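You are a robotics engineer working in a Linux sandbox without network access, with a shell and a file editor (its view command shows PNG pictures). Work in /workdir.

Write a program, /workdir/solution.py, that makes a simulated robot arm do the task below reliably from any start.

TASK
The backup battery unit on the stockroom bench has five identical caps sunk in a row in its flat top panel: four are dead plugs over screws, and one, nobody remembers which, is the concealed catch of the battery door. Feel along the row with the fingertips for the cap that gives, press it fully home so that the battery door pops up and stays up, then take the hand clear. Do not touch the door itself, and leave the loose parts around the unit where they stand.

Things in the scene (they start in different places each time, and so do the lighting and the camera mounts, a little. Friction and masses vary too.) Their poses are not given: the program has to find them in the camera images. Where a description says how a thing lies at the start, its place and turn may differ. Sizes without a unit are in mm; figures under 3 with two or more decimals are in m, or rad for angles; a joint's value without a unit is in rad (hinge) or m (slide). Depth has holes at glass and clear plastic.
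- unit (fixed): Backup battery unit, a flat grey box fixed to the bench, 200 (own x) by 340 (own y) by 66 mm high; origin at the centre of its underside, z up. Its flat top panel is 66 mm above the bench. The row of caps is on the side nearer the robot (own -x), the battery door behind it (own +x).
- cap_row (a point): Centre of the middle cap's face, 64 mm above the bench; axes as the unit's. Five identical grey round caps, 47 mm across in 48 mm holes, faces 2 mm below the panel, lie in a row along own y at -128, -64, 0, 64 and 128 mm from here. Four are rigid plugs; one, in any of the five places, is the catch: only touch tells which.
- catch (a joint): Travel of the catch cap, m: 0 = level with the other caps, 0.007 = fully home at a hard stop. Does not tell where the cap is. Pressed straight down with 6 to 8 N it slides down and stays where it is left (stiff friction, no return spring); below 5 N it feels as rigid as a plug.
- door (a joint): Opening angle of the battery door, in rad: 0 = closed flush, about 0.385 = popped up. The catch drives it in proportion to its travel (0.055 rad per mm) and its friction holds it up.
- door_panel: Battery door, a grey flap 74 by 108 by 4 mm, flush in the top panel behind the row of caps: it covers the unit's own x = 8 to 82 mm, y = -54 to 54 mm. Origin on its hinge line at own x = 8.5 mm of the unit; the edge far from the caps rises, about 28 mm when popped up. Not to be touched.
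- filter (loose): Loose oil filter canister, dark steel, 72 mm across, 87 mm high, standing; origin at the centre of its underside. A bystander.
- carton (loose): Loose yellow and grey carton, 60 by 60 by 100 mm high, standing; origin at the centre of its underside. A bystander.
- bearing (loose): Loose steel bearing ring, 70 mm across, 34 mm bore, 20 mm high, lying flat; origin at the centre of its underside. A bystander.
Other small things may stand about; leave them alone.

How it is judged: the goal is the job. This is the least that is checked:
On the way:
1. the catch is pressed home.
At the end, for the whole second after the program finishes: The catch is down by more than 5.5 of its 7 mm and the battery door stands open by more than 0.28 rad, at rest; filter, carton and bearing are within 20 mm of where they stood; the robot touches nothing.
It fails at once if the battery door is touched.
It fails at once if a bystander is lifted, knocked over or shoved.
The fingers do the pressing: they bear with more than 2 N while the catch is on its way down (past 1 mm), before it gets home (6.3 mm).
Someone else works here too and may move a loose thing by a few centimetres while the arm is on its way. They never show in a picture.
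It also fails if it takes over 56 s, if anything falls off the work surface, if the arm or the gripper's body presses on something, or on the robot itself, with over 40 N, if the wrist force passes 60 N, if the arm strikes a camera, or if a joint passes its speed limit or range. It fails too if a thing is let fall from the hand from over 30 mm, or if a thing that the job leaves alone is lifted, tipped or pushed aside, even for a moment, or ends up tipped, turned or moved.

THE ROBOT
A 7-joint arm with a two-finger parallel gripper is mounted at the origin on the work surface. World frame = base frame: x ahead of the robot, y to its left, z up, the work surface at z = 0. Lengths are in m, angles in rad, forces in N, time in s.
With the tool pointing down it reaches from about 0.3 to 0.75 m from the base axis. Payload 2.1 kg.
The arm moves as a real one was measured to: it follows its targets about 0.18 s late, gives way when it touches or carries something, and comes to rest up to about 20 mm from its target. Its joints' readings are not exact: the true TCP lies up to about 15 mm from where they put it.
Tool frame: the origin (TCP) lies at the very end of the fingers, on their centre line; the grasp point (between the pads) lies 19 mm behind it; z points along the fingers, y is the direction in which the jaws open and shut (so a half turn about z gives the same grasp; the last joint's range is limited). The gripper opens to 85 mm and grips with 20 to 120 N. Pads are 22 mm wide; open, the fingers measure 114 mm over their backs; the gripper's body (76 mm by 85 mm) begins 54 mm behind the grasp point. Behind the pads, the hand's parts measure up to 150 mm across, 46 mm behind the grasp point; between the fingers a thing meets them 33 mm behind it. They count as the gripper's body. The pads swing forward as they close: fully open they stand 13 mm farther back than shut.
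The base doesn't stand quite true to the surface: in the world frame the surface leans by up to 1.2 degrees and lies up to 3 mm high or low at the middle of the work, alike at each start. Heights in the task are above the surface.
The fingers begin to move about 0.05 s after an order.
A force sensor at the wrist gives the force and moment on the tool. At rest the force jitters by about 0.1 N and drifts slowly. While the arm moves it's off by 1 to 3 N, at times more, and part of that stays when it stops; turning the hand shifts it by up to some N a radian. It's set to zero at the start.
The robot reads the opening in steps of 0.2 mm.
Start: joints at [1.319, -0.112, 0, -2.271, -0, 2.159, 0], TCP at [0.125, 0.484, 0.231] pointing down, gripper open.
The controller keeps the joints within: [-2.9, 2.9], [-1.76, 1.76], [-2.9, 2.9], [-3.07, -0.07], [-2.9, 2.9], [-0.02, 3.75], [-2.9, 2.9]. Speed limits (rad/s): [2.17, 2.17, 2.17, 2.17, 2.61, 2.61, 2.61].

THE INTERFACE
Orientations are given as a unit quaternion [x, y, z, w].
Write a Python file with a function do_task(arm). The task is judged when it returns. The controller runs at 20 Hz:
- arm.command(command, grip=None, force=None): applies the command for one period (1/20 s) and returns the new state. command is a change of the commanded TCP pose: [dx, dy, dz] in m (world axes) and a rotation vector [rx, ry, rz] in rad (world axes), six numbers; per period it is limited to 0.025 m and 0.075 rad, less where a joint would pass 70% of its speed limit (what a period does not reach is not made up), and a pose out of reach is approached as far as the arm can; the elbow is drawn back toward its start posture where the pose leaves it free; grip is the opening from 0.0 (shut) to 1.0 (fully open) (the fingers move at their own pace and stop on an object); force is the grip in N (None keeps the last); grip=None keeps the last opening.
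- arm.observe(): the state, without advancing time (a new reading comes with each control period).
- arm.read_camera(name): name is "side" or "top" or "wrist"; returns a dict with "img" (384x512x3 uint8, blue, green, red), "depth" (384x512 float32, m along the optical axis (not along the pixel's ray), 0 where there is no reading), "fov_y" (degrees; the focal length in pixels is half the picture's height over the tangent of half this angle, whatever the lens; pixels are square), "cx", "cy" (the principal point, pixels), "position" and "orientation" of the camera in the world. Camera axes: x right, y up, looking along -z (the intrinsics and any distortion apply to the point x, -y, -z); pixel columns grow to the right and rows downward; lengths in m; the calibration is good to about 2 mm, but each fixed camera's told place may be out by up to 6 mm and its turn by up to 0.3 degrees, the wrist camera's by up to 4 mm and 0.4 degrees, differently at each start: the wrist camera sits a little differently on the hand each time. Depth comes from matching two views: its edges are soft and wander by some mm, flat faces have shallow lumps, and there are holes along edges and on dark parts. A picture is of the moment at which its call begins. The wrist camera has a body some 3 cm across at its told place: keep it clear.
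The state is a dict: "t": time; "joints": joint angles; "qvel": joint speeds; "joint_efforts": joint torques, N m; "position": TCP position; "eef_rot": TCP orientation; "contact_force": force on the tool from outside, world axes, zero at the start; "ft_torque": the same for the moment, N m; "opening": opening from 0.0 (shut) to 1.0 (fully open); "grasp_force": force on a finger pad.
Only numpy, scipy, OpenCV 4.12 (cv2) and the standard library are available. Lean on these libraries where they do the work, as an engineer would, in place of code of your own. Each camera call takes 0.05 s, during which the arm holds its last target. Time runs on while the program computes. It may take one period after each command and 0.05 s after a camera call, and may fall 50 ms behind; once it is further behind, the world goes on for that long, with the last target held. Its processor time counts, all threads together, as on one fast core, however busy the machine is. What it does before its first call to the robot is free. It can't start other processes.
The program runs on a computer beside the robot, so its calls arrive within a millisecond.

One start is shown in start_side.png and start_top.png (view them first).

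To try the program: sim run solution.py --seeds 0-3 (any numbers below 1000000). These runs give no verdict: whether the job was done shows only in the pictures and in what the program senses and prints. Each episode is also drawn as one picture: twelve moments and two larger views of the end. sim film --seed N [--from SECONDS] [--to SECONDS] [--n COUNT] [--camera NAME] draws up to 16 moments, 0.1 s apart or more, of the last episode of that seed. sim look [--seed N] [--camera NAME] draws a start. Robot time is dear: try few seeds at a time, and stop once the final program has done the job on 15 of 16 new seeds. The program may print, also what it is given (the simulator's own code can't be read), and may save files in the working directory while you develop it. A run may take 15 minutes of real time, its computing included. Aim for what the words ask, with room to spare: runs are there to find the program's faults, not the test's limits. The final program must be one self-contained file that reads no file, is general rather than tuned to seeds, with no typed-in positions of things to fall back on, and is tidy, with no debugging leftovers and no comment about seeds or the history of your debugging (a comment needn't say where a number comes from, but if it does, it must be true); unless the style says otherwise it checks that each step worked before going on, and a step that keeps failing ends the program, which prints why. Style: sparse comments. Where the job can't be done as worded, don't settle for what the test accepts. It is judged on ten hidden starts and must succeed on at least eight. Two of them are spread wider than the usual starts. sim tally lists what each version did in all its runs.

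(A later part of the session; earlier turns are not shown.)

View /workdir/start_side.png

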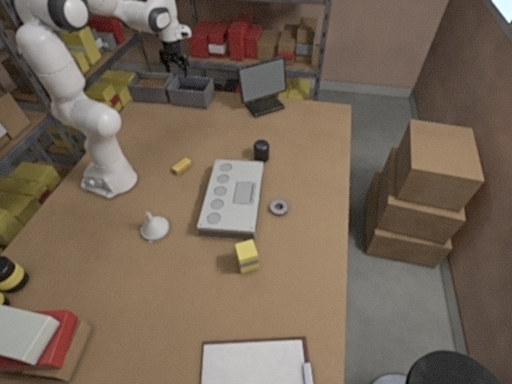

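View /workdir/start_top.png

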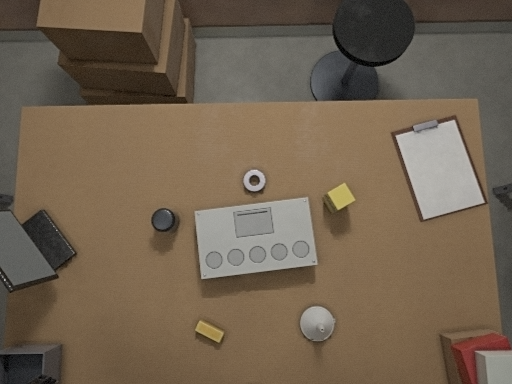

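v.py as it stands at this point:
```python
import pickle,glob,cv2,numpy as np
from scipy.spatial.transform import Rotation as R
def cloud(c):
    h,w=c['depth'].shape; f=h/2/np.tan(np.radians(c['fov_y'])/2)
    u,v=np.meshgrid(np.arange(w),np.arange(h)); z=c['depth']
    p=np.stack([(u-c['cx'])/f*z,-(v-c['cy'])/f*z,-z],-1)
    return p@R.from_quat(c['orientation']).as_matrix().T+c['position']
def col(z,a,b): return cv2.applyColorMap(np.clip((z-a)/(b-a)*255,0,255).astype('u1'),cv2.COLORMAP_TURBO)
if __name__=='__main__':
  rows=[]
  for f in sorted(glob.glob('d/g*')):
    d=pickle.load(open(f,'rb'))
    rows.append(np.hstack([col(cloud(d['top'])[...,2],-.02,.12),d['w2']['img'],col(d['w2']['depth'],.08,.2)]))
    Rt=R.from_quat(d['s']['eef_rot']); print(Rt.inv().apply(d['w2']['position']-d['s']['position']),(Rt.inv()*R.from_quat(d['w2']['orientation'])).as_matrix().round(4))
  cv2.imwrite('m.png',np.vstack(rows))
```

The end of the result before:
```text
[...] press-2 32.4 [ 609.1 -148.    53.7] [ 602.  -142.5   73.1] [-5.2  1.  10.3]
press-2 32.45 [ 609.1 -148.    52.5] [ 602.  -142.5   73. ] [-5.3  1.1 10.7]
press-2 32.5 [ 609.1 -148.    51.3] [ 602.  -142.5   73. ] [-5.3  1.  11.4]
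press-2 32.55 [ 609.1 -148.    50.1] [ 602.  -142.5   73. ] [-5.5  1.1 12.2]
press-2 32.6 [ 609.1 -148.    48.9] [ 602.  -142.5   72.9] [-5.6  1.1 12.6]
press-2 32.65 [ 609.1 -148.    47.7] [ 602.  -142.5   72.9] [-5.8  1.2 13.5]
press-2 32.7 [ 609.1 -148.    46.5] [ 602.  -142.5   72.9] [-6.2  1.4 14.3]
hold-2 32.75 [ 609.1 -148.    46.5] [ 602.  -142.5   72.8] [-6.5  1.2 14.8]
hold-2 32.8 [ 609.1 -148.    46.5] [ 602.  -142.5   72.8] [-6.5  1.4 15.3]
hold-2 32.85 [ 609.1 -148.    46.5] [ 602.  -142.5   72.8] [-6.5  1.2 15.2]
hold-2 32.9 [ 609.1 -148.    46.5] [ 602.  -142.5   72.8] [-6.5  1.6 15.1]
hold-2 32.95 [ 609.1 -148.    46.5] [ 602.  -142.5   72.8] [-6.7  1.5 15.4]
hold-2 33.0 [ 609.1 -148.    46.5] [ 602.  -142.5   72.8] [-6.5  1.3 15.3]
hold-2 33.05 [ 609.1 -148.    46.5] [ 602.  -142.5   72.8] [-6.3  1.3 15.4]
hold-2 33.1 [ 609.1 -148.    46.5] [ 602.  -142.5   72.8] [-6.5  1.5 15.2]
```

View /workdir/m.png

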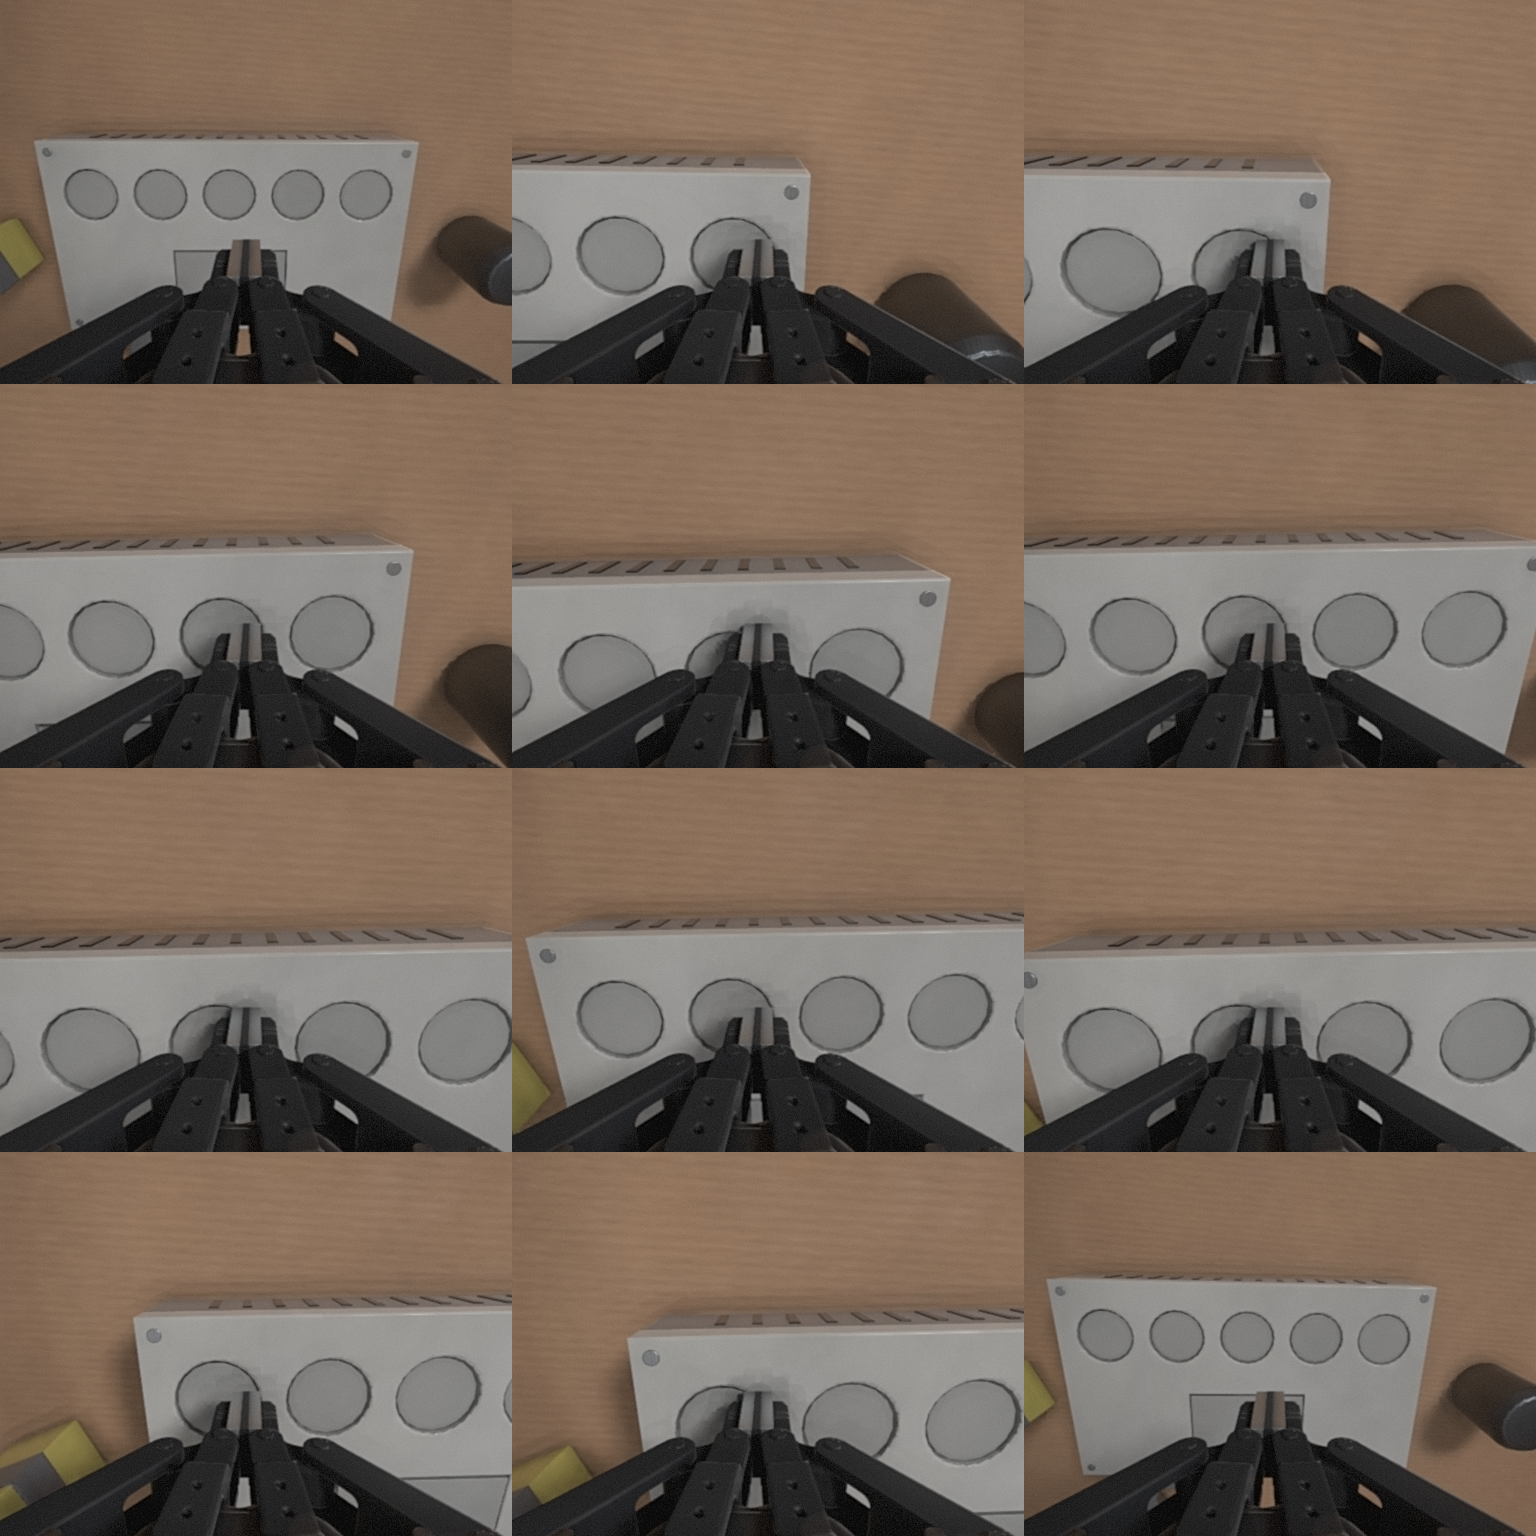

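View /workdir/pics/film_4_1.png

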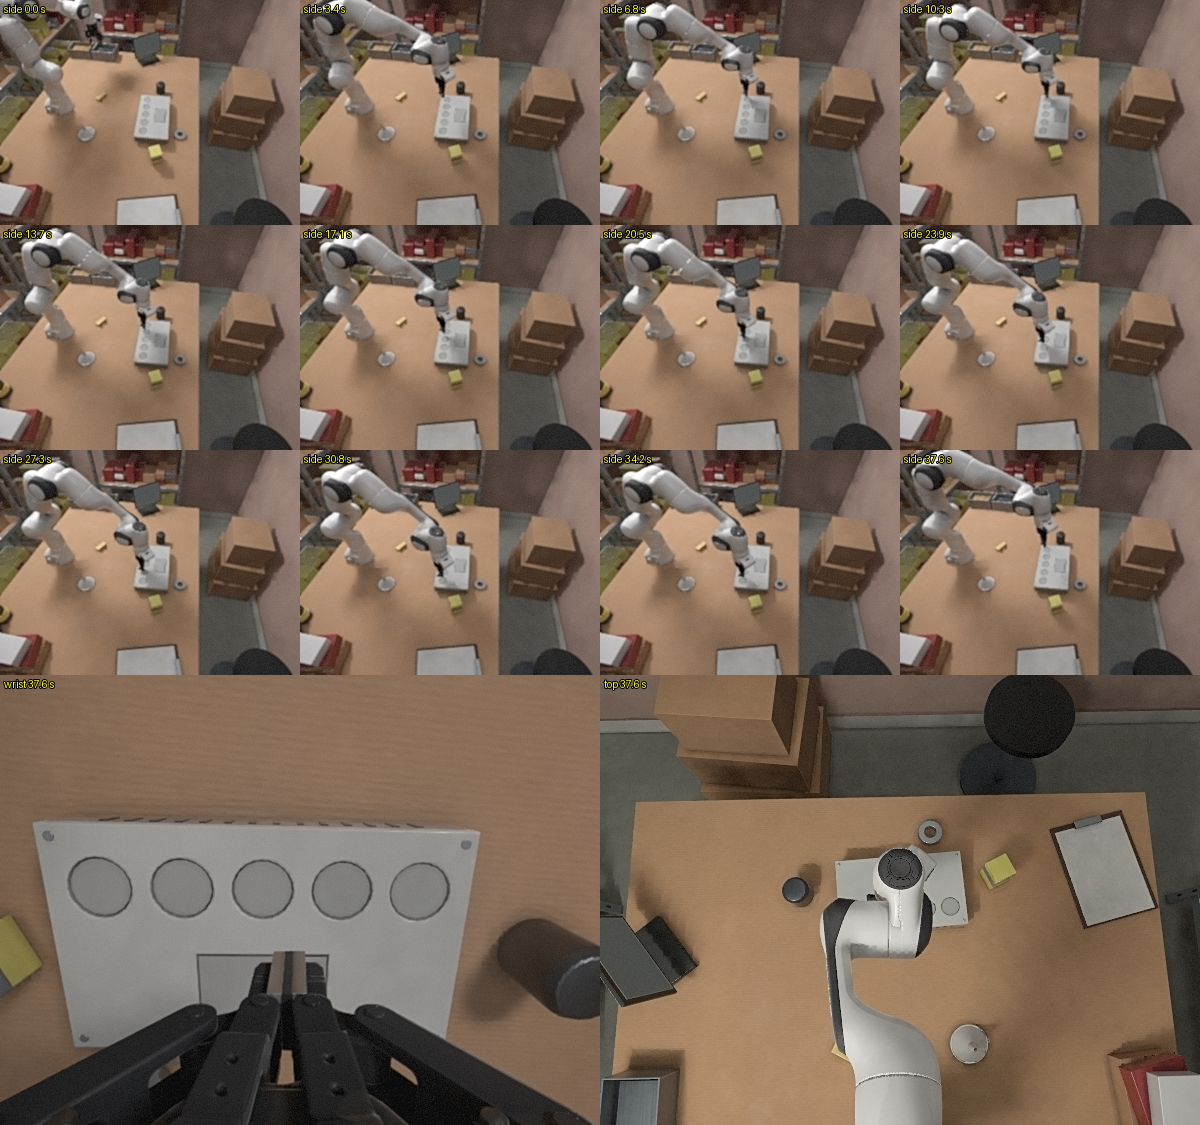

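```bash
cd /workdir; cat > solution.py <<'E'
"""Find the concealed catch among five caps by touch and press it home."""
from collections import deque
from dataclasses import dataclass

import cv2
import numpy as np
from scipy.spatial.transform import Rotation

DT = 0.05
LAG_STEPS = 4
UP = np.array([0.0, 0.0, 1.0])

UNIT_SIZE = (0.200, 0.340)
UNIT_HEIGHT = 0.066
CAP_OFFSETS = (0.128, 0.064, 0.0, -0.064, -0.128)
CAP_RADIUS = 0.02375
CAP_RECESS = 0.002
PAD_HALF_WIDTH = 0.011

SURVEY_HEIGHT = 0.18
HOVER_HEIGHT = 0.022
AIM_TOLERANCE = 0.003
TOUCH_FORCE = 2.5
TEST_FORCE = 13.0
HOME_FORCE = 19.0
GIVE_TRAVEL = 0.003
DOOR_OPEN = 0.345
LAST_PRESS_TIME = 44.0


class Failure(Exception):
    pass


@dataclass
class Frame:
    """A point of the top panel, with the unit's axes as columns."""
    origin: np.ndarray
    axes: np.ndarray

    def to_world(self, local):
        return self.origin + np.asarray(local) @ self.axes.T

    def to_local(self, points):
        return (points - self.origin) @ self.axes


class View:
    """One camera picture with its points in the world."""

    def __init__(self, shot):
        self.grey = cv2.cvtColor(shot["img"], cv2.COLOR_BGR2GRAY)
        self.depth = shot["depth"]
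        self.valid = self.depth > 0
        rows, cols = self.depth.shape
        self.focal = rows / 2 / np.tan(np.radians(shot["fov_y"]) / 2)
        self.centre = np.array([shot["cx"], shot["cy"]])
        self.position = np.asarray(shot["position"])
        self.axes = Rotation.from_quat(shot["orientation"]).as_matrix() * [1, -1, -1]
        u, v = np.meshgrid((np.arange(cols) - shot["cx"]) / self.focal,
                           (np.arange(rows) - shot["cy"]) / self.focal)
        rays = np.dstack([u, v, np.ones_like(u)])
        self.points = (rays * self.depth[..., None]) @ self.axes.T + self.position

    def project(self, points):
        seen = (points - self.position) @ self.axes
        return (seen[..., :2] / seen[..., 2:] * self.focal + self.centre).astype(np.float32)


def fit_plane(points, bands):
    """Coefficients of z = a x + b y + c, refitted within ever narrower bands."""
    if len(points) < 100:
        raise Failure("too few depth points for a plane")
    design = np.c_[points[:, :2], np.ones(len(points))]
    plane = np.array([0.0, 0.0, np.median(points[:, 2])])
    for band in bands:
        near = np.abs(design @ plane - points[:, 2]) < band
        if near.sum() < 50:
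            raise Failure("the depth points do not form a plane")
        plane = np.linalg.lstsq(design[near], points[near, 2], rcond=None)[0]
    return plane


def find_unit(view):
    """Centre of the top panel, from the overhead depth picture."""
    x, y, z = np.moveaxis(view.points, -1, 0)
    in_reach = view.valid & (x > 0.15) & (np.hypot(x, y) < 1.0)
    bench = fit_plane(view.points[in_reach & (np.abs(z) < 0.03)][::8], (0.02, 0.008, 0.005))
    height = z - (bench[0] * x + bench[1] * y + bench[2])
    level = in_reach & (np.abs(height - UNIT_HEIGHT) < 0.012)
    mask = cv2.morphologyEx(level.astype(np.uint8), cv2.MORPH_CLOSE, np.ones((3, 3)))
    mask = cv2.morphologyEx(mask, cv2.MORPH_OPEN,
                            cv2.getStructuringElement(cv2.MORPH_ELLIPSE, (15, 15)))
    count, labels = cv2.connectedComponents(mask)
    candidates = []
    for label in range(1, count):
        points = view.points[(labels == label) & level]
        centre, size, angle = cv2.minAreaRect(points[:, :2].astype(np.float32))
        misfit = np.abs(np.sort(size) - UNIT_SIZE).max()
        if misfit < 0.035:
            yaw = np.radians(angle if size[0] < size[1] else angle + 90)
            candidates.append((misfit, centre, yaw, np.median(points[:, 2])))
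    if not candidates:
        raise Failure("no box of the unit's size in the top picture")
    _, centre, yaw, top = min(candidates)
    bearing = np.arctan2(centre[1], centre[0])
    yaw = bearing + (yaw - bearing + np.pi / 2) % np.pi - np.pi / 2
    return Frame(np.array([*centre, top]), Rotation.from_euler("z", yaw).as_matrix())


def find_fingertips(view, state):
    """Where the wrist camera sees the centre line of the shut pads, in the tool frame."""
    tool = Frame(state["position"], Rotation.from_quat(state["eef_rot"]).as_matrix())
    points = tool.to_local(view.points[view.valid & (view.depth < 0.2)])
    x, y, z = points.T
    near = points[(np.abs(x) < 0.02) & (np.abs(y) < 0.02) & (z > -0.03) & (z < -0.01)]
    if len(near) < 200:
        raise Failure("the wrist camera does not see the fingertips")
    face = near[np.abs(near[:, 0] - np.percentile(near[:, 0], 20)) < 0.0012]
    offset = np.array([np.median(face[:, 0]) + PAD_HALF_WIDTH,
                       np.percentile(face[:, 1], [10, 90]).mean(), 0.0])
    if np.linalg.norm(offset) > 0.009:
        raise Failure("the fingertips are not where the wrist camera should see them")
    return offset


def settle_on_panel(view, frame):
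    """The frame, moved and tilted onto the panel as this view sees it."""
    local = frame.to_local(view.points[::3, ::3][view.valid[::3, ::3]])
    on_top = (np.abs(local) < [0.08, 0.15, 0.022]).all(axis=1)
    a, b, c = fit_plane(local[on_top], (0.008, 0.003, 0.0015))
    tilt = Rotation.from_rotvec([b, -a, 0.0]).as_matrix()
    return Frame(frame.to_world([0.0, 0.0, c]), frame.axes @ tilt)


def find_row(view, guess, reach, turns):
    """Centre of the cap row: the best match of five dark rings within `reach` of the guess."""
    panel = settle_on_panel(view, guess)
    pixel = 0.001
    half = np.array([30, 165])

    def grid(extent):
        x, y = np.mgrid[-extent[0]:extent[0] + 1, -extent[1]:extent[1] + 1] * pixel
        return np.dstack([x, y, np.zeros_like(x)])

    cells = grid(half)
    to_cap = np.min([np.hypot(cells[..., 0], cells[..., 1] - y) for y in CAP_OFFSETS], axis=0)
    rings = np.exp(-0.5 * ((to_cap - CAP_RADIUS) / 0.0012) ** 2).astype(np.float32)

    shade = np.log(cv2.GaussianBlur(view.grey.astype(np.float32), (0, 0), 0.7) + 10)
    lines = cv2.morphologyEx(shade, cv2.MORPH_BLACKHAT, np.ones((7, 7)))
    off_panel = view.valid & (np.abs(panel.to_local(view.points)[..., 2]) > 0.012)
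    lines[cv2.dilate(off_panel.astype(np.uint8), np.ones((9, 9))) > 0] = 0
    lines = np.minimum(lines, 0.2)

    margin = round(reach / pixel)
    cells = grid(half + margin) - UP * CAP_RECESS / 2
    matches = []
    for turn in turns:
        trial = Frame(panel.origin, panel.axes @ Rotation.from_euler("z", turn).as_matrix())
        flat = cv2.remap(lines, view.project(trial.to_world(cells)), None, cv2.INTER_LINEAR)
        _, score, _, peak = cv2.minMaxLoc(cv2.matchTemplate(flat, rings, cv2.TM_CCOEFF_NORMED))
        shift = np.array([peak[1] - margin, peak[0] - margin, 0]) * pixel
        matches.append((score, shift, Frame(trial.to_world(shift), trial.axes)))
    score, shift, row = max(matches, key=lambda match: match[0])
    print("DBG row", round(score, 2), shift * 1e3)
    if score < 0.25 or np.abs(shift).max() > reach - pixel / 2:
        raise Failure("the row of caps is not recognised in the wrist picture")
    return row
E
cat > t3.py <<'E'
from v import *
import solution as S,time
for f in sorted(glob.glob('d/g*')):
    d=pickle.load(open(f,'rb')); u=S.find_unit(S.View(d['top'])); print(u.origin,np.degrees(np.arctan2(u.axes[1,0],u.axes[0,0])), S.find_fingertips(S.View(d['w2']),d['s'])*1e3)
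c,yaw,log,pics,top,side=pickle.load(open(sorted(glob.glob('d/e*'))[-1],'rb'))
g=S.Frame(c+R.from_euler('z',yaw).apply([-.05,0,0]),R.from_euler('z',yaw).as_matrix())
for i,(p,s) in enumerate(pics):
    t=time.process_time(); v=S.View(p)
    r=S.find_row(v,g,.035,np.radians(np.arange(-4,4.1,.5))) if i in(0,11) else S.find_row(v,g,.012,np.radians(np.arange(-1.5,1.6,.5)))
    g=r
    k=[0,2,2,1,1,0,0,-1,-1,-2,-2,0][i]
    print(i,(r.origin*1e3).round(1),np.degrees(R.from_matrix(r.axes).as_rotvec()).round(2),(S.find_fingertips(v,s)*1e3).round(1),'tcp',(r.to_local(s['position'])*1e3-[0,64*k,0]).round(1),round(time.process_time()-t,2))
p,s=pics[0]; v=S.View(p)
ok=cv2.erode((v.valid&(v.depth<.19)).astype('u1'),np.ones((5,5)))>0
P=(v.points[ok]-s['position'])@R.from_quat(s['eef_rot']).as_matrix()*1e3
for z in range(0,-80,-4):
    m=abs(P[:,2]-z)<2
    if m.sum(): print(z,m.sum(),np.percentile(P[m,1],[0.5,99.5]).round(1))
E
python3 t3.py
```

```text
[ 0.57310349 -0.05764449  0.06822963] -12.939811706542958 [ 3.49774934 -0.61119321  0.        ]
[ 0.6462068  -0.01104257  0.06719305] 3.9929063320159877 [2.28623129 2.42701646 0.        ]
[ 0.56920415 -0.08044147  0.07299626] -19.4498138427734 [ 2.63815321 -1.3059794   0.        ]
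DBG row 0.94 [ 13. -22.   0.]
0 [611.6 -35.9  73.1] [-0.94 -0.32  3.61] [2.2 2.6 0. ] tcp [-13.6  21.1 140.5] 0.11
DBG row 0.54 [0. 4. 0.]
1 [611.4 -31.8  74.3] [-0.83 -0.07  3.6 ] [2.3 2.5 0. ] tcp [-15.5  17.5  23.2] 0.05
DBG row 0.42 [0. 1. 0.]
2 [611.3 -30.8  73.9] [-0.93  0.44  4.1 ] [2.1 2.5 0. ] tcp [-11.9  17.2  -0.1] 0.05
DBG row 0.64 [ 0. -1.  0.]
3 [611.4 -31.9  73.4] [-0.95  0.18  3.6 ] [2.3 2.5 0. ] tcp [-14.3  16.9  25.6] 0.17
DBG row 0.45 [-1.  0.  0.]
4 [610.4 -31.9  72.7] [-0.92  1.08  3.6 ] [2.3 2.6 0. ] tcp [-21.9  16.6   1.1] 0.19
DBG row 0.78 [ 0. -1.  0.]
5 [610.4 -32.9  72.7] [-0.89 -0.08  3.6 ] [2.2 2.4 0. ] tcp [-11.6  18.   24.5] 0.19
DBG row 0.61 [0. 0. 0.]
6 [610.4 -32.9  72. ] [-0.94  0.48  3.6 ] [2.3 2.5 0. ] tcp [-16.2  18.1   0.7] 0.21
DBG row 0.74 [ 0. -1.  0.]
7 [610.5 -33.9  71.6] [-0.83  0.1   3.6 ] [2.2 2.4 0. ] tcp [-11.6  19.2  25.2] 0.18
DBG row 0.59 [-1.  1.  0.]
8 [609.4 -33.   71. ] [-0.88  0.68  4.1 ] [2.2 2.5 0. ] tcp [-15.8  18.8   1. ] 0.2
DBG row 0.61 [ 0. -1.  0.]
9 [609.5 -34.   70.5] [-0.88  0.16  4.1 ] [2.2 2.5 0. ] tcp [-10.7  19.2  24.6] 0.18
DBG row 0.52 [0. 0. 0.]
10 [609.5 -34.   69.9] [-1.01  0.43  3.6 ] [2.2 2.5 0. ] tcp [-14.3  20.2   0.9] 0.19
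DBG row 0.93 [ 2. -2.  0.]
11 [611.6 -35.9  72.8] [-1.   -0.39  3.61] [2.2 2.5 0. ] tcp [ -4.8  22.6 140.8] 0.41
-4 4 [-0.5  1.4]
-8 65 [-8.2 12.3]
-12 112 [-9.1 12.6]
-16 197 [-9.4 14.8]
-20 183 [-8.8 14.6]
-24 200 [-9.  14.4]
-28 251 [-9.5 14.6]
-32 197 [-9.7 13.8]
-36 402 [-8.6 12.7]
-40 164 [-9.3 13.8]
-44 288 [-17.3  24. ]
-48 608 [-27.7  32.4]
-52 999 [-31.   36.5]
-56 1990 [-33.8  39.7]
-60 1276 [-37.   41.3]
-64 1371 [-40.7  44. ]
-68 1699 [-44.  48.]
-72 2378 [-46.7  48.2]
-76 2471 [-50.4  55.9]
```

```bash
cd /workdir; python3 - <<'E'
s=open('solution.py').read()
s=s.replace('''TEST_FORCE = 13.0
HOME_FORCE = 19.0
GIVE_TRAVEL = 0.003
DOOR_OPEN = 0.345
LAST_PRESS_TIME = 44.0
''','''PRESS_FORCE = 14.0
GIVE_TRAVEL = 0.003
DOOR_AJAR = 0.08
DOOR_OPEN = 0.345
LAST_PRESS_TIME = 43.0
''')
s+='''

def door_angle(view, row):
    """Slope of whatever stands up from the panel behind the caps; zero if nothing does."""
    on_hand = cv2.dilate((view.depth < 0.22).astype(np.uint8) & view.valid, np.ones((11, 11))) > 0
    local = row.to_local(view.points[view.valid & ~on_hand])
    x, y, z = local.T
    behind = (x > 0.04) & (x < 0.14) & (np.abs(y) < 0.048) & (z < 0.04)
    if behind.sum() < 800:
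        raise Failure("the door is not in the wrist picture")
    raised = behind & (z > 0.003)
    print("DBG door", behind.sum(), raised.sum())
    if raised.sum() < 0.2 * behind.sum():
        return 0.0
    return float(np.arctan(fit_plane(local[raised], (0.02, 0.004, 0.002))[0]))


class Hand:
    """Steers the shut fingertips, trimming out the arm's sag and stiction."""

    def __init__(self, arm):
        self.arm = arm
        self.state = arm.observe()
        self.tip_offset = np.zeros(3)
        self.goal = self.tip
        self.recent_goals = deque([self.goal], maxlen=LAG_STEPS)
        self.sent = self.goal
        self.trim = np.zeros(3)
        self.attitude = Rotation.from_quat(self.state["eef_rot"])

    @property
    def tip(self):
        return self.state["position"] + Rotation.from_quat(self.state["eef_rot"]).apply(self.tip_offset)

    def look(self, camera):
        view = View(self.arm.read_camera(camera))
        self.state = self.arm.observe()
        return view

    def step(self, goal, servo=(1, 1, 1), turn=(0, 0, 0)):
        """One period toward `goal`; position errors are corrected along the `servo` axes only."""
        error = (self.recent_goals[0] - self.tip) * servo
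        self.trim = np.clip(self.trim + 0.15 * error, -0.03, 0.03)
        change = np.clip(goal + self.trim - self.sent, -0.014, 0.014)
        self.state = self.arm.command([*change, *turn], grip=0.0)
        self.sent = self.sent + change
        self.goal = goal
        self.recent_goals.append(goal)
        LOG.append((goal, self.sent, self.tip, self.state))

    def move(self, goal, axes=None, servo=(1, 1, 1)):
        """Go in a straight line, ending square to the panel of `axes` if given."""
        attitude = self.attitude if axes is None else Rotation.from_matrix(axes * [1, -1, -1])
        turn = (attitude * self.attitude.inv()).as_rotvec()
        start = self.goal
        duration = max(0.45 + np.linalg.norm(goal - start) / 0.18, np.linalg.norm(turn) / 0.7)
        phase = np.linspace(0, 1, int(duration / DT) + 1)
        share = phase ** 2 * (3 - 2 * phase)
        for done, part in zip(share[1:], np.diff(share)):
            self.step(start + (goal - start) * done, servo, turn * part)
        self.attitude = attitude

    def reach(self, goal, axes=None):
        """Move there and come to rest."""
        self.move(goal, axes)
        for waited in range(30):
            before = self.tip
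            self.step(goal)
            if (waited >= LAG_STEPS and np.linalg.norm(self.tip - goal) < 0.004
                    and np.linalg.norm(self.tip - before) < 0.0004):
                return
        if np.linalg.norm(self.tip - goal) > 0.012:
            raise Failure(f"the arm does not get to {goal.round(3)}")

    def press(self, cap):
        """Bear down on the cap until the tips rest under full force; returns how far it gave."""
        zero = self.state["contact_force"]
        trim = self.trim
        free_forces = deque(maxlen=5)
        touch_height = None
        loaded = deque(maxlen=5)
        for _ in range(120):
            *aside, height = cap.to_local(self.tip)
            if height > 0.010:
                free_forces.append(self.state["contact_force"])
                zero = np.median(free_forces, axis=0)
            force = (self.state["contact_force"] - zero) @ cap.axes[:, 2]
            if force < TOUCH_FORCE:
                touch_height = None
            elif touch_height is None:
                touch_height, trim = height, self.trim
                print("DBG touch", np.round(np.array([*aside, height]) * 1e3, 1), round(force, 1))

            if force > PRESS_FORCE:
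                loaded.append(height)
                if len(loaded) == loaded.maxlen and np.ptp(loaded) < 0.0004:
                    print("DBG end", np.round(np.array([*aside, height]) * 1e3, 1), (self.state["contact_force"] - zero).round(1), self.state["t"])
                    return touch_height - height
                speed = 0.0
            elif touch_height is not None:
                loaded.clear()
                speed = 0.03
            elif height < -0.018:
                break
            elif height > 0.003 and np.hypot(*aside) > AIM_TOLERANCE:
                speed = 0.0
            else:
                speed = 0.025 if height > 0.008 else 0.015
            goal = cap.to_world(UP * (cap.to_local(self.goal)[2] - speed * DT))
            self.step(goal, servo=(1, 1, 0) if touch_height is None else (0, 0, 0))
        raise Failure("the fingertips did not come to rest on the cap")


def survey(hand, row, reach):
    """Look down on the whole panel; returns the row and the door's angle."""
    hand.reach(row.to_world([0.05, 0.0, SURVEY_HEIGHT]), row.axes)
    view = hand.look("wrist")
    hand.tip_offset = find_fingertips(view, hand.state)
    row = find_row(view, row, reach, np.radians(np.arange(-5, 5.1, 0.5)))
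    return row, door_angle(view, row)


def try_cap(hand, row, offset):
    """Line up on one cap from close by, press it and lift off; returns how far it gave."""
    hand.reach(row.to_world([0.0, offset, HOVER_HEIGHT]), row.axes)
    near = find_row(hand.look("wrist"), row, 0.014, np.radians([-1, -0.5, 0, 0.5, 1]))
    cap = Frame(near.to_world([0.0, offset, 0.0]), near.axes)
    try:
        return hand.press(cap)
    finally:
        hand.move(cap.to_world(UP * HOVER_HEIGHT), servo=(0, 0, 0))
        for _ in range(LAG_STEPS):
            hand.step(hand.goal, servo=(0, 0, 0))


def retry(action, tries=2):
    for left in reversed(range(tries)):
        try:
            return action()
        except Failure as failure:
            if not left:
                raise
            print(f"trying again: {failure}")


def open_door(hand):
    unit = retry(lambda: find_unit(hand.look("top")), tries=3)
    guess = Frame(unit.to_world([-UNIT_SIZE[0] / 4, 0.0, 0.0]), unit.axes)
    row, angle = retry(lambda: survey(hand, guess, 0.045))
    print("DBG unit", unit.origin.round(3), np.degrees(np.arctan2(unit.axes[1, 0], unit.axes[0, 0])).round(1), hand.tip_offset * 1e3, angle, hand.state["t"])

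    pending = deque(CAP_OFFSETS * 2)
    while pending and hand.state["t"] < LAST_PRESS_TIME:
        offset = pending.popleft()
        travel = retry(lambda: try_cap(hand, row, offset))
        print(f"cap at {offset * 1000:+.0f} mm gave {travel * 1000:.1f} mm")
        if travel < GIVE_TRAVEL and angle < DOOR_AJAR:
            continue
        row, angle = retry(lambda: survey(hand, row, 0.02))
        if angle > DOOR_OPEN:
            return angle
        print(f"the door stands at only {angle:.2f} rad")
        if angle > DOOR_AJAR:
            pending.appendleft(offset)
    raise Failure("no press opened the door fully")


def withdraw(hand):
    """Rise clear of the bench's things, then draw back toward the base."""
    above = np.array([*hand.goal[:2], max(hand.goal[2], UNIT_HEIGHT + SURVEY_HEIGHT)])
    hand.move(above)
    radius = np.hypot(*above[:2])
    shrink = max(radius - 0.12, min(radius, 0.38)) / radius
    hand.move(above * [shrink, shrink, 1.0])
    for _ in range(2 * LAG_STEPS):
        hand.step(hand.goal, servo=(0, 0, 0))


LOG = []


def do_task(arm):
    cv2.setNumThreads(1)
    hand = Hand(arm)
    try:
        print(f"done: the door stands open at {open_door(hand):.2f} rad")
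    except Failure as failure:
        print(f"giving up: {failure}")
    import pickle, time; pickle.dump((LOG, arm.read_camera("wrist"), arm.observe()), open(f"d/r{time.time_ns()}.pkl", "wb")); LOG.clear()  # DBG
    withdraw(hand)
'''
open('solution.py','w').write(s)
E
sim run solution.py --seeds 1-2
```

```text
seed 1: ran (19.12 s, 0.17 s of it while the program computed)
  peaks (forces smoothed over 0.04 s; joint_speed as a share of its limit): {'wrist_N': 18.09, 'joint_speed': 0.32}
  printed:
    DBG row 0.93 [ 14. -24.   0.]
    DBG door 6476 4
    DBG unit [ 0.646 -0.011  0.067] 4.0 [2.5016636  2.52816693 0.        ] 0.0 5.75
    DBG row 0.6 [0. 6. 0.]
    DBG touch [-2.3 -0.3 -0.8] 2.7
    DBG end [-2.3 -0.1 -8. ] [-9.  -1.3 15.3] 11.65
    cap at +128 mm gave 7.2 mm
    DBG row 0.84 [0. 0. 0.]
    DBG door 7333 5127
    done: the door stands open at 0.38 rad
seed 2: ran (18.31 s, 0.21 s of it while the program computed)
  peaks (forces smoothed over 0.04 s; joint_speed as a share of its limit): {'wrist_N': 16.83, 'joint_speed': 0.3}
  printed:
    DBG row 0.93 [ 7. -7.  0.]
    DBG door 6991 0
    DBG unit [ 0.573 -0.058  0.068] -12.9 [ 3.60824041 -0.4974288   0.        ] 0.0 4.85
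    DBG row 0.6 [-2.  4.  0.]
    DBG touch [ 0.5 -0.  -0.3] 4.5
    DBG end [ 0.5  0.1 -7.4] [-7.7 -0.9 14.5] 11.5167
    cap at +128 mm gave 7.1 mm
    DBG row 0.82 [0. 0. 0.]
    DBG door 7199 5040
    done: the door stands open at 0.38 rad
seed 1 drawn, picture: /workdir/pics/film_6_1.png
seed 2 drawn, picture: /workdir/pics/film_6_2.png
2 run
```

View /workdir/pics/film_6_2.png

```bash
cd /workdir; cat > t4.py <<'E'
from v import *
import sys
log,w,s=pickle.load(open(sorted(glob.glob('d/r*'))[int(sys.argv[1])],'rb'))
for g,sent,tip,s in log[::2]:
    if float(sys.argv[2])<s['t']<float(sys.argv[3]): print(round(s['t'],2),(g*1e3).round(1),'trim',((sent-g)*1e3).round(1),'err',((tip-g)*1e3).round(1),'z',round(tip[2]*1e3,1),s['contact_force'].round(1))
E
python3 t4.py -1 3 16
```

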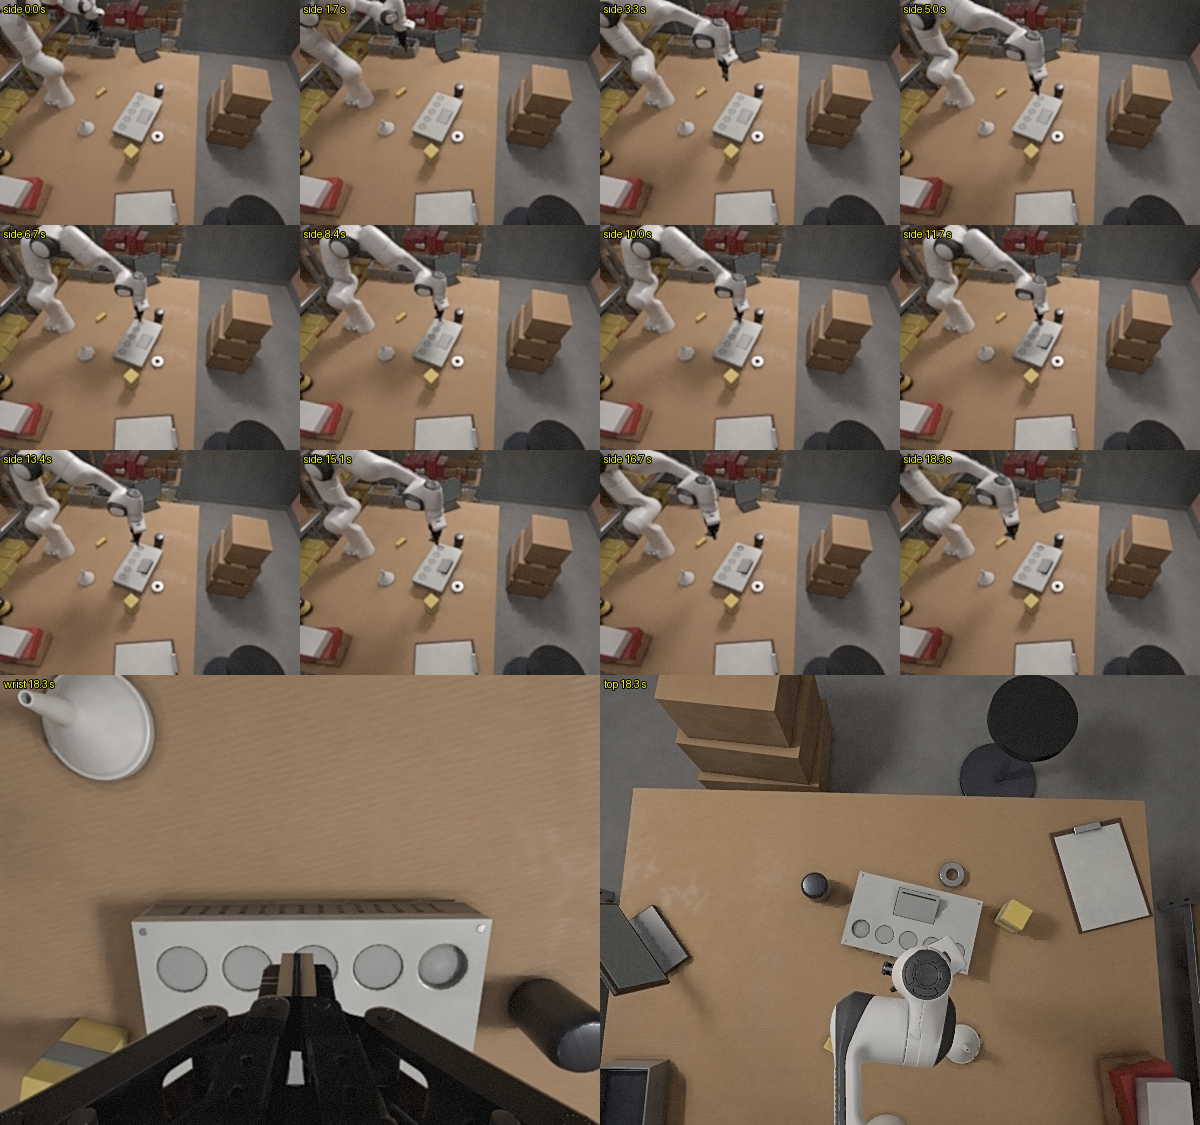

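```text
3.1 [529.  100.1 242.9] trim [12.5 -2.7 -0.2] err [-21.4  21.4  -2.8] z 240.1 [-0.8 -0.4 -0.3]
3.2 [543.8  86.1 243.4] trim [11.9 -2.6  0.5] err [-20.2  21.4  -3.4] z 240.0 [ 0.3 -0.1 -1.2]
3.3 [557.9  72.7 244. ] trim [11.3 -2.6  1.3] err [-19.5  20.9  -3.2] z 240.7 [-1.   0.1 -0.5]
3.4 [571.2  60.  244.5] trim [10.7 -2.8  2. ] err [-18.9  19.9  -2.4] z 242.0 [-0.5 -0.7  0.2]
3.5 [583.7  48.2 244.9] trim [10.3 -3.   2.4] err [-18.2  18.4  -1.4] z 243.5 [-1.5  0.1 -0.3]
3.6 [595.3  37.2 245.3] trim [10.1 -3.   2.5] err [-17.3  16.5  -0.4] z 244.9 [-1.  -0.3 -1.2]
3.7 [605.9  27.2 245.7] trim [10.  -2.9  2.4] err [-16.   14.3   0.2] z 245.9 [-1.1 -0.6 -0.7]
3.8 [615.4  18.2 246.1] trim [ 9.9 -2.5  2.1] err [-14.4  11.8   0.4] z 246.5 [-0.2 -0.5  0.1]
3.9 [623.8  10.2 246.4] trim [ 9.8 -1.8  1.8] err [-12.4   9.7   0.3] z 246.6 [-1.7 -0.2 -0.3]
4.0 [631.    3.4 246.6] trim [ 9.6 -1.   1.7] err [-10.2   8.1  -0.2] z 246.4 [-1.3 -0.  -0.5]
4.1 [636.8  -2.1 246.9] trim [ 9.3 -0.3  1.6] err [-7.8  6.7 -0.8] z 246.1 [-1.3 -0.1 -0.3]
4.2 [641.3  -6.4 247. ] trim [8.8 0.3 1.8] err [-5.2  5.3 -1.3] z 245.7 [-1.  -0.5 -0. ]
4.3 [644.4  -9.4 247.1] trim [8.1 0.8 2.1] err [-2.5  3.6 -1.6] z 245.6 [-0.7 -0.  -0.1]
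4.4 [646.  -10.9 247.2] trim [7.2 1.1 2.6] err [ 0.2  1.6 -1.6] z 245.6 [-1.1 -0.1  0.5]
4.5 [646.2 -11.  247.2] trim [6.3 1.5 3. ] err [ 2.8 -0.2 -1.3] z 245.8 [-0.8  0.1  0.5]
4.6 [646.2 -11.  247.2] trim [5.1 1.7 3.4] err [ 4.1 -0.5 -1. ] z 246.2 [-0.6 -0.2 -0.1]
4.7 [646.2 -11.  247.2] trim [3.9 1.8 3.7] err [ 4.5  0.3 -0.8] z 246.4 [-1.2 -0.4 -0.1]
4.8 [646.2 -11.  247.2] trim [2.5 1.7 3.9] err [ 4.5  1.5 -1.2] z 246.0 [-1.   0.2  0.2]
4.9 [646.2 -11.  247.2] trim [1.2 1.1 4.3] err [ 4.5  2.4 -1.7] z 245.5 [-1.2  0.   0.1]
5.0 [646.2 -11.  247.2] trim [-0.2  0.4  4.9] err [ 4.4  2.9 -2.2] z 245.0 [-1.3 -0.3  0.1]
5.1 [646.2 -11.  247.2] trim [-1.5 -0.5  5.5] err [ 4.4  2.9 -2.6] z 244.6 [-1.1  0.3 -0.4]
5.2 [646.2 -11.  247.2] trim [-2.8 -1.4  6.3] err [ 4.4  2.5 -2.7] z 244.5 [-1.2  0.1 -0.1]
5.3 [646.2 -11.  247.2] trim [-4.1 -2.1  7.1] err [ 4.2  1.8 -2.1] z 245.1 [-1.1 -0.2 -0. ]
5.4 [646.2 -11.  247.2] trim [-5.4 -2.5  7.7] err [ 3.9  0.9 -0.9] z 246.3 [-1.2 -0.3 -0.2]
5.5 [646.2 -11.  247.2] trim [-6.5 -2.7  7.8] err [3.5 0.2 0.5] z 247.7 [-1.1 -0.3 -0. ]
5.6 [646.2 -11.  247.2] trim [-7.5 -2.8  7.6] err [ 3.1 -0.2  1.8] z 249.0 [-1.3  0.1 -0.1]
5.7 [646.2 -11.  247.2] trim [-8.4 -2.7  6.9] err [ 2.9 -0.3  2.7] z 249.9 [-1.1 -0.1 -0.1]
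5.95 [645.7  -9.7 245.2] trim [-9.9 -1.9  6.1] err [ 4.8 -3.7  4.2] z 249.4 [-1.3  0.1 -0.2]
6.05 [644.1  -6.1 239.7] trim [-11.1  -1.2   5.5] err [ 5.1 -6.7  8.8] z 248.5 [-0.7 -0.3  0.5]
6.15 [ 6.418e+02 -5.000e-01  2.311e+02] trim [-12.   -0.6   5. ] err [  4.3 -10.1  14.5] z 245.6 [-0.8 -0.2  0.3]
6.25 [638.8   6.8 220. ] trim [-12.1   0.1   4. ] err [  3.5 -12.8  19.9] z 239.9 [-1.1  0.2  1.1]
6.35 [635.2  15.3 207. ] trim [-11.8   0.9   2.7] err [  4.  -14.8  23.8] z 230.8 [-1.4 -0.4 -0. ]
6.45 [631.3  24.7 192.6] trim [-11.5   1.6   1.2] err [  4.7 -16.1  25.8] z 218.4 [-0.4 -0.3 -0.3]
6.55 [627.1  34.7 177.4] trim [-11.1   2.3  -0.2] err [  4.4 -16.8  26.8] z 204.2 [-1.1  0.7  0.6]
6.65 [622.9  44.8 161.9] trim [-10.5   2.9  -1.5] err [  3.4 -16.8  27.3] z 189.2 [-1.2 -0.8  0. ]
6.75 [618.7  54.8 146.7] trim [-9.6  3.3 -2.7] err [  2.2 -15.8  27. ] z 173.7 [-0.7  0.   0.4]
6.85 [614.8  64.2 132.3] trim [-8.3  3.5 -3.9] err [  1.4 -14.1  25.3] z 157.6 [-1.3  0.6 -0.7]
6.95 [611.3  72.7 119.3] trim [-6.9  3.4 -4.8] err [  0.9 -12.1  22. ] z 141.3 [-2.4  0.5 -0. ]
7.05 [608.2  80.  108.2] trim [-5.6  3.  -5.2] err [ 0.6 -9.9 17.4] z 125.6 [-0.7  0.2 -0.8]
7.15 [605.9  85.6  99.6] trim [-4.4  2.6 -5.1] err [ 0.3 -7.6 12. ] z 111.6 [-1.6  1.4 -0.2]
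7.25 [604.4  89.2  94. ] trim [-3.4  2.1 -4.4] err [-0.1 -5.   6.1] z 100.2 [-1.4  0.1 -0.7]
7.35 [603.8  90.5  92.1] trim [-2.6  1.8 -3.3] err [-0.7 -1.8 -0. ] z 92.0 [-2.  -0.1 -0.4]
7.45 [603.8  90.5  92.1] trim [-2.1  1.5 -2. ] err [-1.2  0.7 -4.4] z 87.7 [-0.9  0.3 -0.3]
7.55 [603.8  90.5  92.1] trim [-1.7  1.2 -0.5] err [-1.2  1.1 -5.2] z 86.9 [-1.1 -0.1  0.3]
7.65 [603.8  90.5  92.1] trim [-1.4  0.9  1.1] err [-1.1  1.1 -5.1] z 86.9 [-1.  -0.2  0.1]
7.75 [603.8  90.5  92.1] trim [-1.   0.5  2.6] err [-1.1  1.  -5.1] z 86.9 [-1.1 -0.4  0.2]
7.85 [603.8  90.5  92.1] trim [-0.7  0.2  4.1] err [-1.  1. -5.] z 87.1 [-1.4  0.1 -0. ]
7.95 [603.8  90.5  92.1] trim [-0.4 -0.1  5.6] err [-0.7  0.9 -4.3] z 87.8 [-1.  0. -0.]
8.05 [603.8  90.5  92.1] trim [-0.2 -0.3  6.8] err [-0.2  0.9 -3.1] z 89.0 [-1.4  0.4 -0.1]
8.15 [603.8  90.5  92.1] trim [-0.2 -0.6  7.6] err [ 0.4  0.9 -1.6] z 90.5 [-1.1 -0.1  0.2]
8.25 [603.8  90.5  92.1] trim [-0.4 -0.9  8. ] err [ 0.9  0.7 -0.3] z 91.8 [-1.4 -0.  -0.1]
8.35 [603.8  90.5  92.1] trim [-0.7 -1.1  8. ] err [1.3 0.2 0.6] z 92.6 [-1.2 -0.   0. ]
8.5 [602.3  96.3  92. ] trim [-1.1 -1.1  7.9] err [ 3.1 -6.3  1.1] z 93.1 [-0.8  0.1  0. ]
8.6 [602.3  96.3  92. ] trim [-1.6 -0.9  7.9] err [ 3.  -5.7  1.1] z 93.1 [-1.4  0.  -0.3]
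8.7 [602.3  96.3  92. ] trim [-2.2 -0.3  7.9] err [ 2.6 -2.9  1. ] z 93.0 [-1.3  0.2 -0.3]
8.8 [602.3  96.3  90.7] trim [-3.   0.4  7.9] err [ 2.2 -0.6  2.3] z 93.0 [-1.3  0.1 -0.3]
8.9 [602.3  96.3  88.2] trim [-3.6  0.5  7.9] err [2.  0.5 4.7] z 93.0 [-1.2  0.1  0.1]
9.0 [602.4  96.3  85.7] trim [-4.2  0.3  7.9] err [1.9 1.  7.2] z 92.9 [-1.1 -0.1  0.2]
9.1 [602.4  96.2  83.2] trim [-4.8  0.   7.9] err [1.7 1.  9.6] z 92.8 [-1.2 -0.   0.1]
9.2 [602.4  96.2  80.7] trim [-5.2 -0.3  7.9] err [ 0.6  0.8 11.2] z 91.9 [-0.9  0.1  0.2]
9.3 [602.4  96.2  78.2] trim [-5.3 -0.5  7.9] err [-1.1  0.5 12.3] z 90.5 [-0.9  0.3  0.2]
9.4 [602.4  96.1  75.7] trim [-4.9 -0.6  7.9] err [-2.5  0.2 13.2] z 88.9 [-1.2  0.1 -0.3]
9.5 [602.4  96.1  73.2] trim [-4.1 -0.6  7.9] err [-3.1 -0.  13.9] z 87.1 [-1.2  0.2 -0.2]
9.6 [602.4  96.1  73.2] trim [-3.1 -0.6  7.9] err [-3.  -0.3 11.7] z 84.9 [-1.1  0.3  0.3]
9.7 [602.4  96.1  72. ] trim [-2.2 -0.5  7.9] err [-3.  -0.5 10.8] z 82.7 [-1.  -0.   0.2]
9.8 [602.4  96.   70.7] trim [-1.3 -0.3  7.9] err [-2.9 -0.7 10.6] z 81.3 [-1.3 -0.2  0.5]
9.9 [602.4  96.   68.2] trim [-0.5 -0.1  7.9] err [-2.8 -0.7 11.9] z 80.1 [-1.2 -0.2  0.1]
10.0 [602.5  96.   66.7] trim [0.4 0.1 7.9] err [-2.7 -0.6 12. ] z 78.7 [-1.   0.1 -0.1]
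10.1 [602.5  96.   65.2] trim [1.1 0.3 7.9] err [-2.6 -0.5 11.7] z 77.0 [-1.   0.1 -0.1]
10.2 [602.5  96.   63.7] trim [1.9 0.4 7.9] err [-2.5 -0.4 11.3] z 75.0 [-0.9 -0.1  0.5]
10.3 [602.5  95.9  62.2] trim [2.7 0.6 7.9] err [-2.5 -0.3 11. ] z 73.3 [-0.8 -0.3  0.1]
10.4 [602.5  95.9  60.7] trim [3.4 0.7 7.9] err [-2.4 -0.3 10.9] z 71.6 [-1.   0.2  0.1]
10.5 [602.5  95.9  59.2] trim [4.1 0.7 7.9] err [-2.4 -0.2 12.2] z 71.4 [-2.6 -0.3  2.3]
10.6 [602.5  95.9  57. ] trim [4.5 0.8 7.9] err [-2.4 -0.2 14.4] z 71.4 [-2.5 -0.4  3.2]
10.7 [602.5  95.8  54. ] trim [4.5 0.8 7.9] err [-2.4 -0.2 17.4] z 71.3 [-3.  -0.2  4.6]
10.8 [602.5  95.8  51. ] trim [4.5 0.8 7.9] err [-2.5 -0.2 20.3] z 71.3 [-3.5 -0.3  5.7]
10.9 [602.6  95.7  48. ] trim [4.5 0.8 7.9] err [-2.5 -0.1 22.7] z 70.7 [-3.5 -0.2  6.4]
11.0 [602.6  95.7  45. ] trim [4.5 0.8 7.9] err [-2.5 -0.1 24. ] z 69.0 [-3.8 -0.7  6.4]
11.1 [602.6  95.7  42. ] trim [4.5 0.8 7.9] err [-2.5 -0.  24.5] z 66.5 [-4.  -0.3  6.7]
11.2 [602.6  95.6  39. ] trim [4.5 0.8 7.9] err [-2.4  0.1 25.2] z 64.1 [-9.5 -1.2 12.6]
11.3 [602.6  95.6  36. ] trim [4.5 0.8 7.9] err [-2.4  0.1 28.2] z 64.2 [-9.9 -1.1 14.8]
11.4 [602.6  95.6  34.5] trim [4.5 0.8 7.9] err [-2.4  0.1 29.7] z 64.2 [-9.7 -1.2 14.1]
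11.5 [602.6  95.5  33. ] trim [4.5 0.8 7.9] err [-2.4  0.2 31.2] z 64.2 [-10.   -1.1  15. ]
11.6 [602.6  95.5  33. ] trim [4.5 0.8 7.9] err [-2.4  0.2 31.2] z 64.2 [-10.1  -1.1  15.7]
11.7 [602.6  95.5  33.8] trim [4.5 0.8 7.9] err [-2.4  0.1 30.4] z 64.2 [-10.2  -1.4  15.7]
11.8 [602.6  95.6  39.3] trim [4.5 0.8 7.9] err [-2.4  0.1 24.8] z 64.1 [-10.2  -1.4  15.6]
11.9 [602.5  95.8  48.8] trim [4.5 0.8 7.9] err [-2.4 -0.1 15.3] z 64.2 [-10.1  -1.1  15.1]
12.0 [602.5  95.9  60.5] trim [4.5 0.8 7.9] err [-2.2 -0.2  3.8] z 64.3 [-7.9 -1.4  8.8]
12.1 [602.4  96.1  72.6] trim [4.5 0.8 7.9] err [-1.8 -0.3 -7.9] z 64.7 [-0.8  0.2 -1.2]
12.2 [602.4  96.2  83.4] trim [4.5 0.8 7.9] err [  1.8   0.2 -15.8] z 67.6 [-1.3  0.4 -0.3]
12.3 [602.3  96.3  91.2] trim [4.5 0.8 7.9] err [  6.1   1.  -17.5] z 73.7 [-0.6  0.2 -0.1]
12.4 [602.3  96.4  94.2] trim [4.5 0.8 7.9] err [  8.3   1.6 -11.9] z 82.3 [-0.7 -0.4  0.5]
12.5 [602.3  96.4  94.2] trim [4.5 0.8 7.9] err [ 9.1  2.  -3.4] z 90.8 [-1.3  0.3  1.1]
12.6 [602.3  96.4  94.2] trim [4.5 0.8 7.9] err [9.3 2.1 1.9] z 96.1 [-1.2  0.2  1. ]
12.7 [603.   94.9  95.9] trim [1.7 0.2 7.2] err [8.7 3.5 1.6] z 97.5 [-1.2  0.1  0.6]
12.8 [604.8  90.9 101. ] trim [-1.1 -0.4  6.2] err [ 6.7  7.  -3.5] z 97.5 [-1.   0.3  0.1]
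12.9 [607.7  84.6 108.8] trim [-3.8 -1.   5.5] err [  3.8  11.4 -11.1] z 97.7 [-0.5  0.7 -0.2]
13.0 [611.4  76.4 118.9] trim [-5.9 -2.   5.9] err [  0.1  15.3 -18.8] z 100.1 [-1.2 -0.1 -0.2]
13.1 [615.8  66.8 130.9] trim [-7.3 -3.1  7.5] err [ -4.2  18.  -24.6] z 106.3 [-1.4  1.  -0.6]
13.2 [620.7  56.  144.3] trim [-7.7 -4.3  9.8] err [ -8.6  19.6 -27.5] z 116.9 [-1.5  0.3 -0. ]
13.3 [626.   44.5 158.6] trim [-7.1 -5.4 12. ] err [-11.7  20.2 -27.1] z 131.5 [-0.9  1.1 -0.1]
13.4 [631.4  32.6 173.4] trim [-5.8 -6.3 13.6] err [-13.1  19.5 -24.5] z 149.0 [-1.4 -0.2 -0.3]
13.5 [636.9  20.7 188.2] trim [-4.3 -6.7 14. ] err [-13.2  17.8 -21. ] z 167.2 [-1.9  0.   0.1]
13.6 [642.1   9.1 202.5] trim [-2.8 -6.5 13.4] err [-12.4  15.7 -17.9] z 184.6 [-1.5 -0.9  0.1]
13.7 [647.   -1.7 215.9] trim [-1.5 -5.9 12.2] err [-11.1  13.8 -15.6] z 200.3 [-1.1 -0.6 -1. ]
13.8 [651.4 -11.3 227.9] trim [-0.5 -5.1 10.7] err [-10.2  11.9 -13.1] z 214.8 [-0.8 -1.1 -0.1]
13.9 [655.2 -19.5 238.1] trim [ 0.5 -4.2  9. ] err [-9.6 10.  -9.8] z 228.2 [-0.7 -0.4  0.4]
14.0 [658.  -25.8 245.9] trim [ 1.7 -3.4  7.1] err [-8.4  7.9 -6. ] z 239.9 [-1.1 -0.6  0.5]
14.1 [659.9 -29.8 250.9] trim [ 2.8 -2.7  5.2] err [-6.1  5.2 -2.3] z 248.6 [-1.4  0.   0.8]
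14.2 [660.5 -31.3 252.7] trim [ 3.6 -2.3  3.3] err [-2.8  1.8  1.2] z 253.9 [-0.7 -0.3  1.2]
14.3 [660.5 -31.3 252.7] trim [ 3.8 -1.8  1.9] err [ 0.5 -1.1  3. ] z 255.7 [-1.  -0.3  0.6]
14.4 [660.5 -31.3 252.7] trim [ 3.4 -1.4  1. ] err [ 2.8 -1.9  1.9] z 254.5 [-1.  -0.1  0.4]
14.5 [660.5 -31.3 252.7] trim [ 2.5 -0.8  0.6] err [ 3.5 -2.  -0.6] z 252.1 [-1.3  0.5 -0.6]
14.6 [660.5 -31.3 252.7] trim [ 1.5 -0.2  0.9] err [ 3.4 -2.  -2.4] z 250.3 [-1.1  0.2 -0.4]
14.7 [660.5 -31.3 252.7] trim [0.5 0.4 1.7] err [ 3.3 -1.8 -2.7] z 249.9 [-0.8  0.1  0.2]
14.8 [660.5 -31.3 252.7] trim [-0.5  0.9  2.5] err [ 3.4 -1.3 -2.8] z 249.9 [-1.1  0.1  0.1]
14.9 [660.5 -31.3 252.7] trim [-1.5  1.2  3.3] err [ 3.4 -0.6 -2.8] z 249.9 [-1.1  0.1  0.1]
15.0 [660.5 -31.3 252.7] trim [-2.5  1.4  4.2] err [ 3.4  0.1 -2.8] z 249.9 [-1.  -0.1  0.1]
15.1 [660.5 -31.3 252.7] trim [-3.6  1.3  5. ] err [ 3.4  0.6 -2.8] z 249.9 [-1.1 -0.4 -0. ]
15.2 [660.5 -31.3 252.7] trim [-4.6  1.1  5.8] err [ 3.5  0.9 -2.7] z 250.0 [-1.1 -0.2 -0.2]
15.3 [660.5 -31.3 252.7] trim [-5.6  0.8  6.6] err [ 3.5  1.  -2.3] z 250.4 [-1.5  0.1 -0.3]
15.4 [660.5 -31.3 252.7] trim [-6.7  0.5  7.3] err [ 3.3  1.  -1.4] z 251.2 [-0.8  0.  -0. ]
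15.5 [660.5 -31.3 252.7] trim [-7.6  0.2  7.6] err [ 2.9  0.8 -0.3] z 252.4 [-1.1 -0.1 -0.2]
15.6 [660.5 -31.3 252.7] trim [-8.5  0.   7.6] err [2.6 0.5 0.9] z 253.6 [-1.3 -0.2 -0.1]
15.7 [660.5 -31.3 252.7] trim [-9.2 -0.1  7.3] err [2.3 0.2 1.8] z 254.5 [-1.2 -0.4 -0.3]
```

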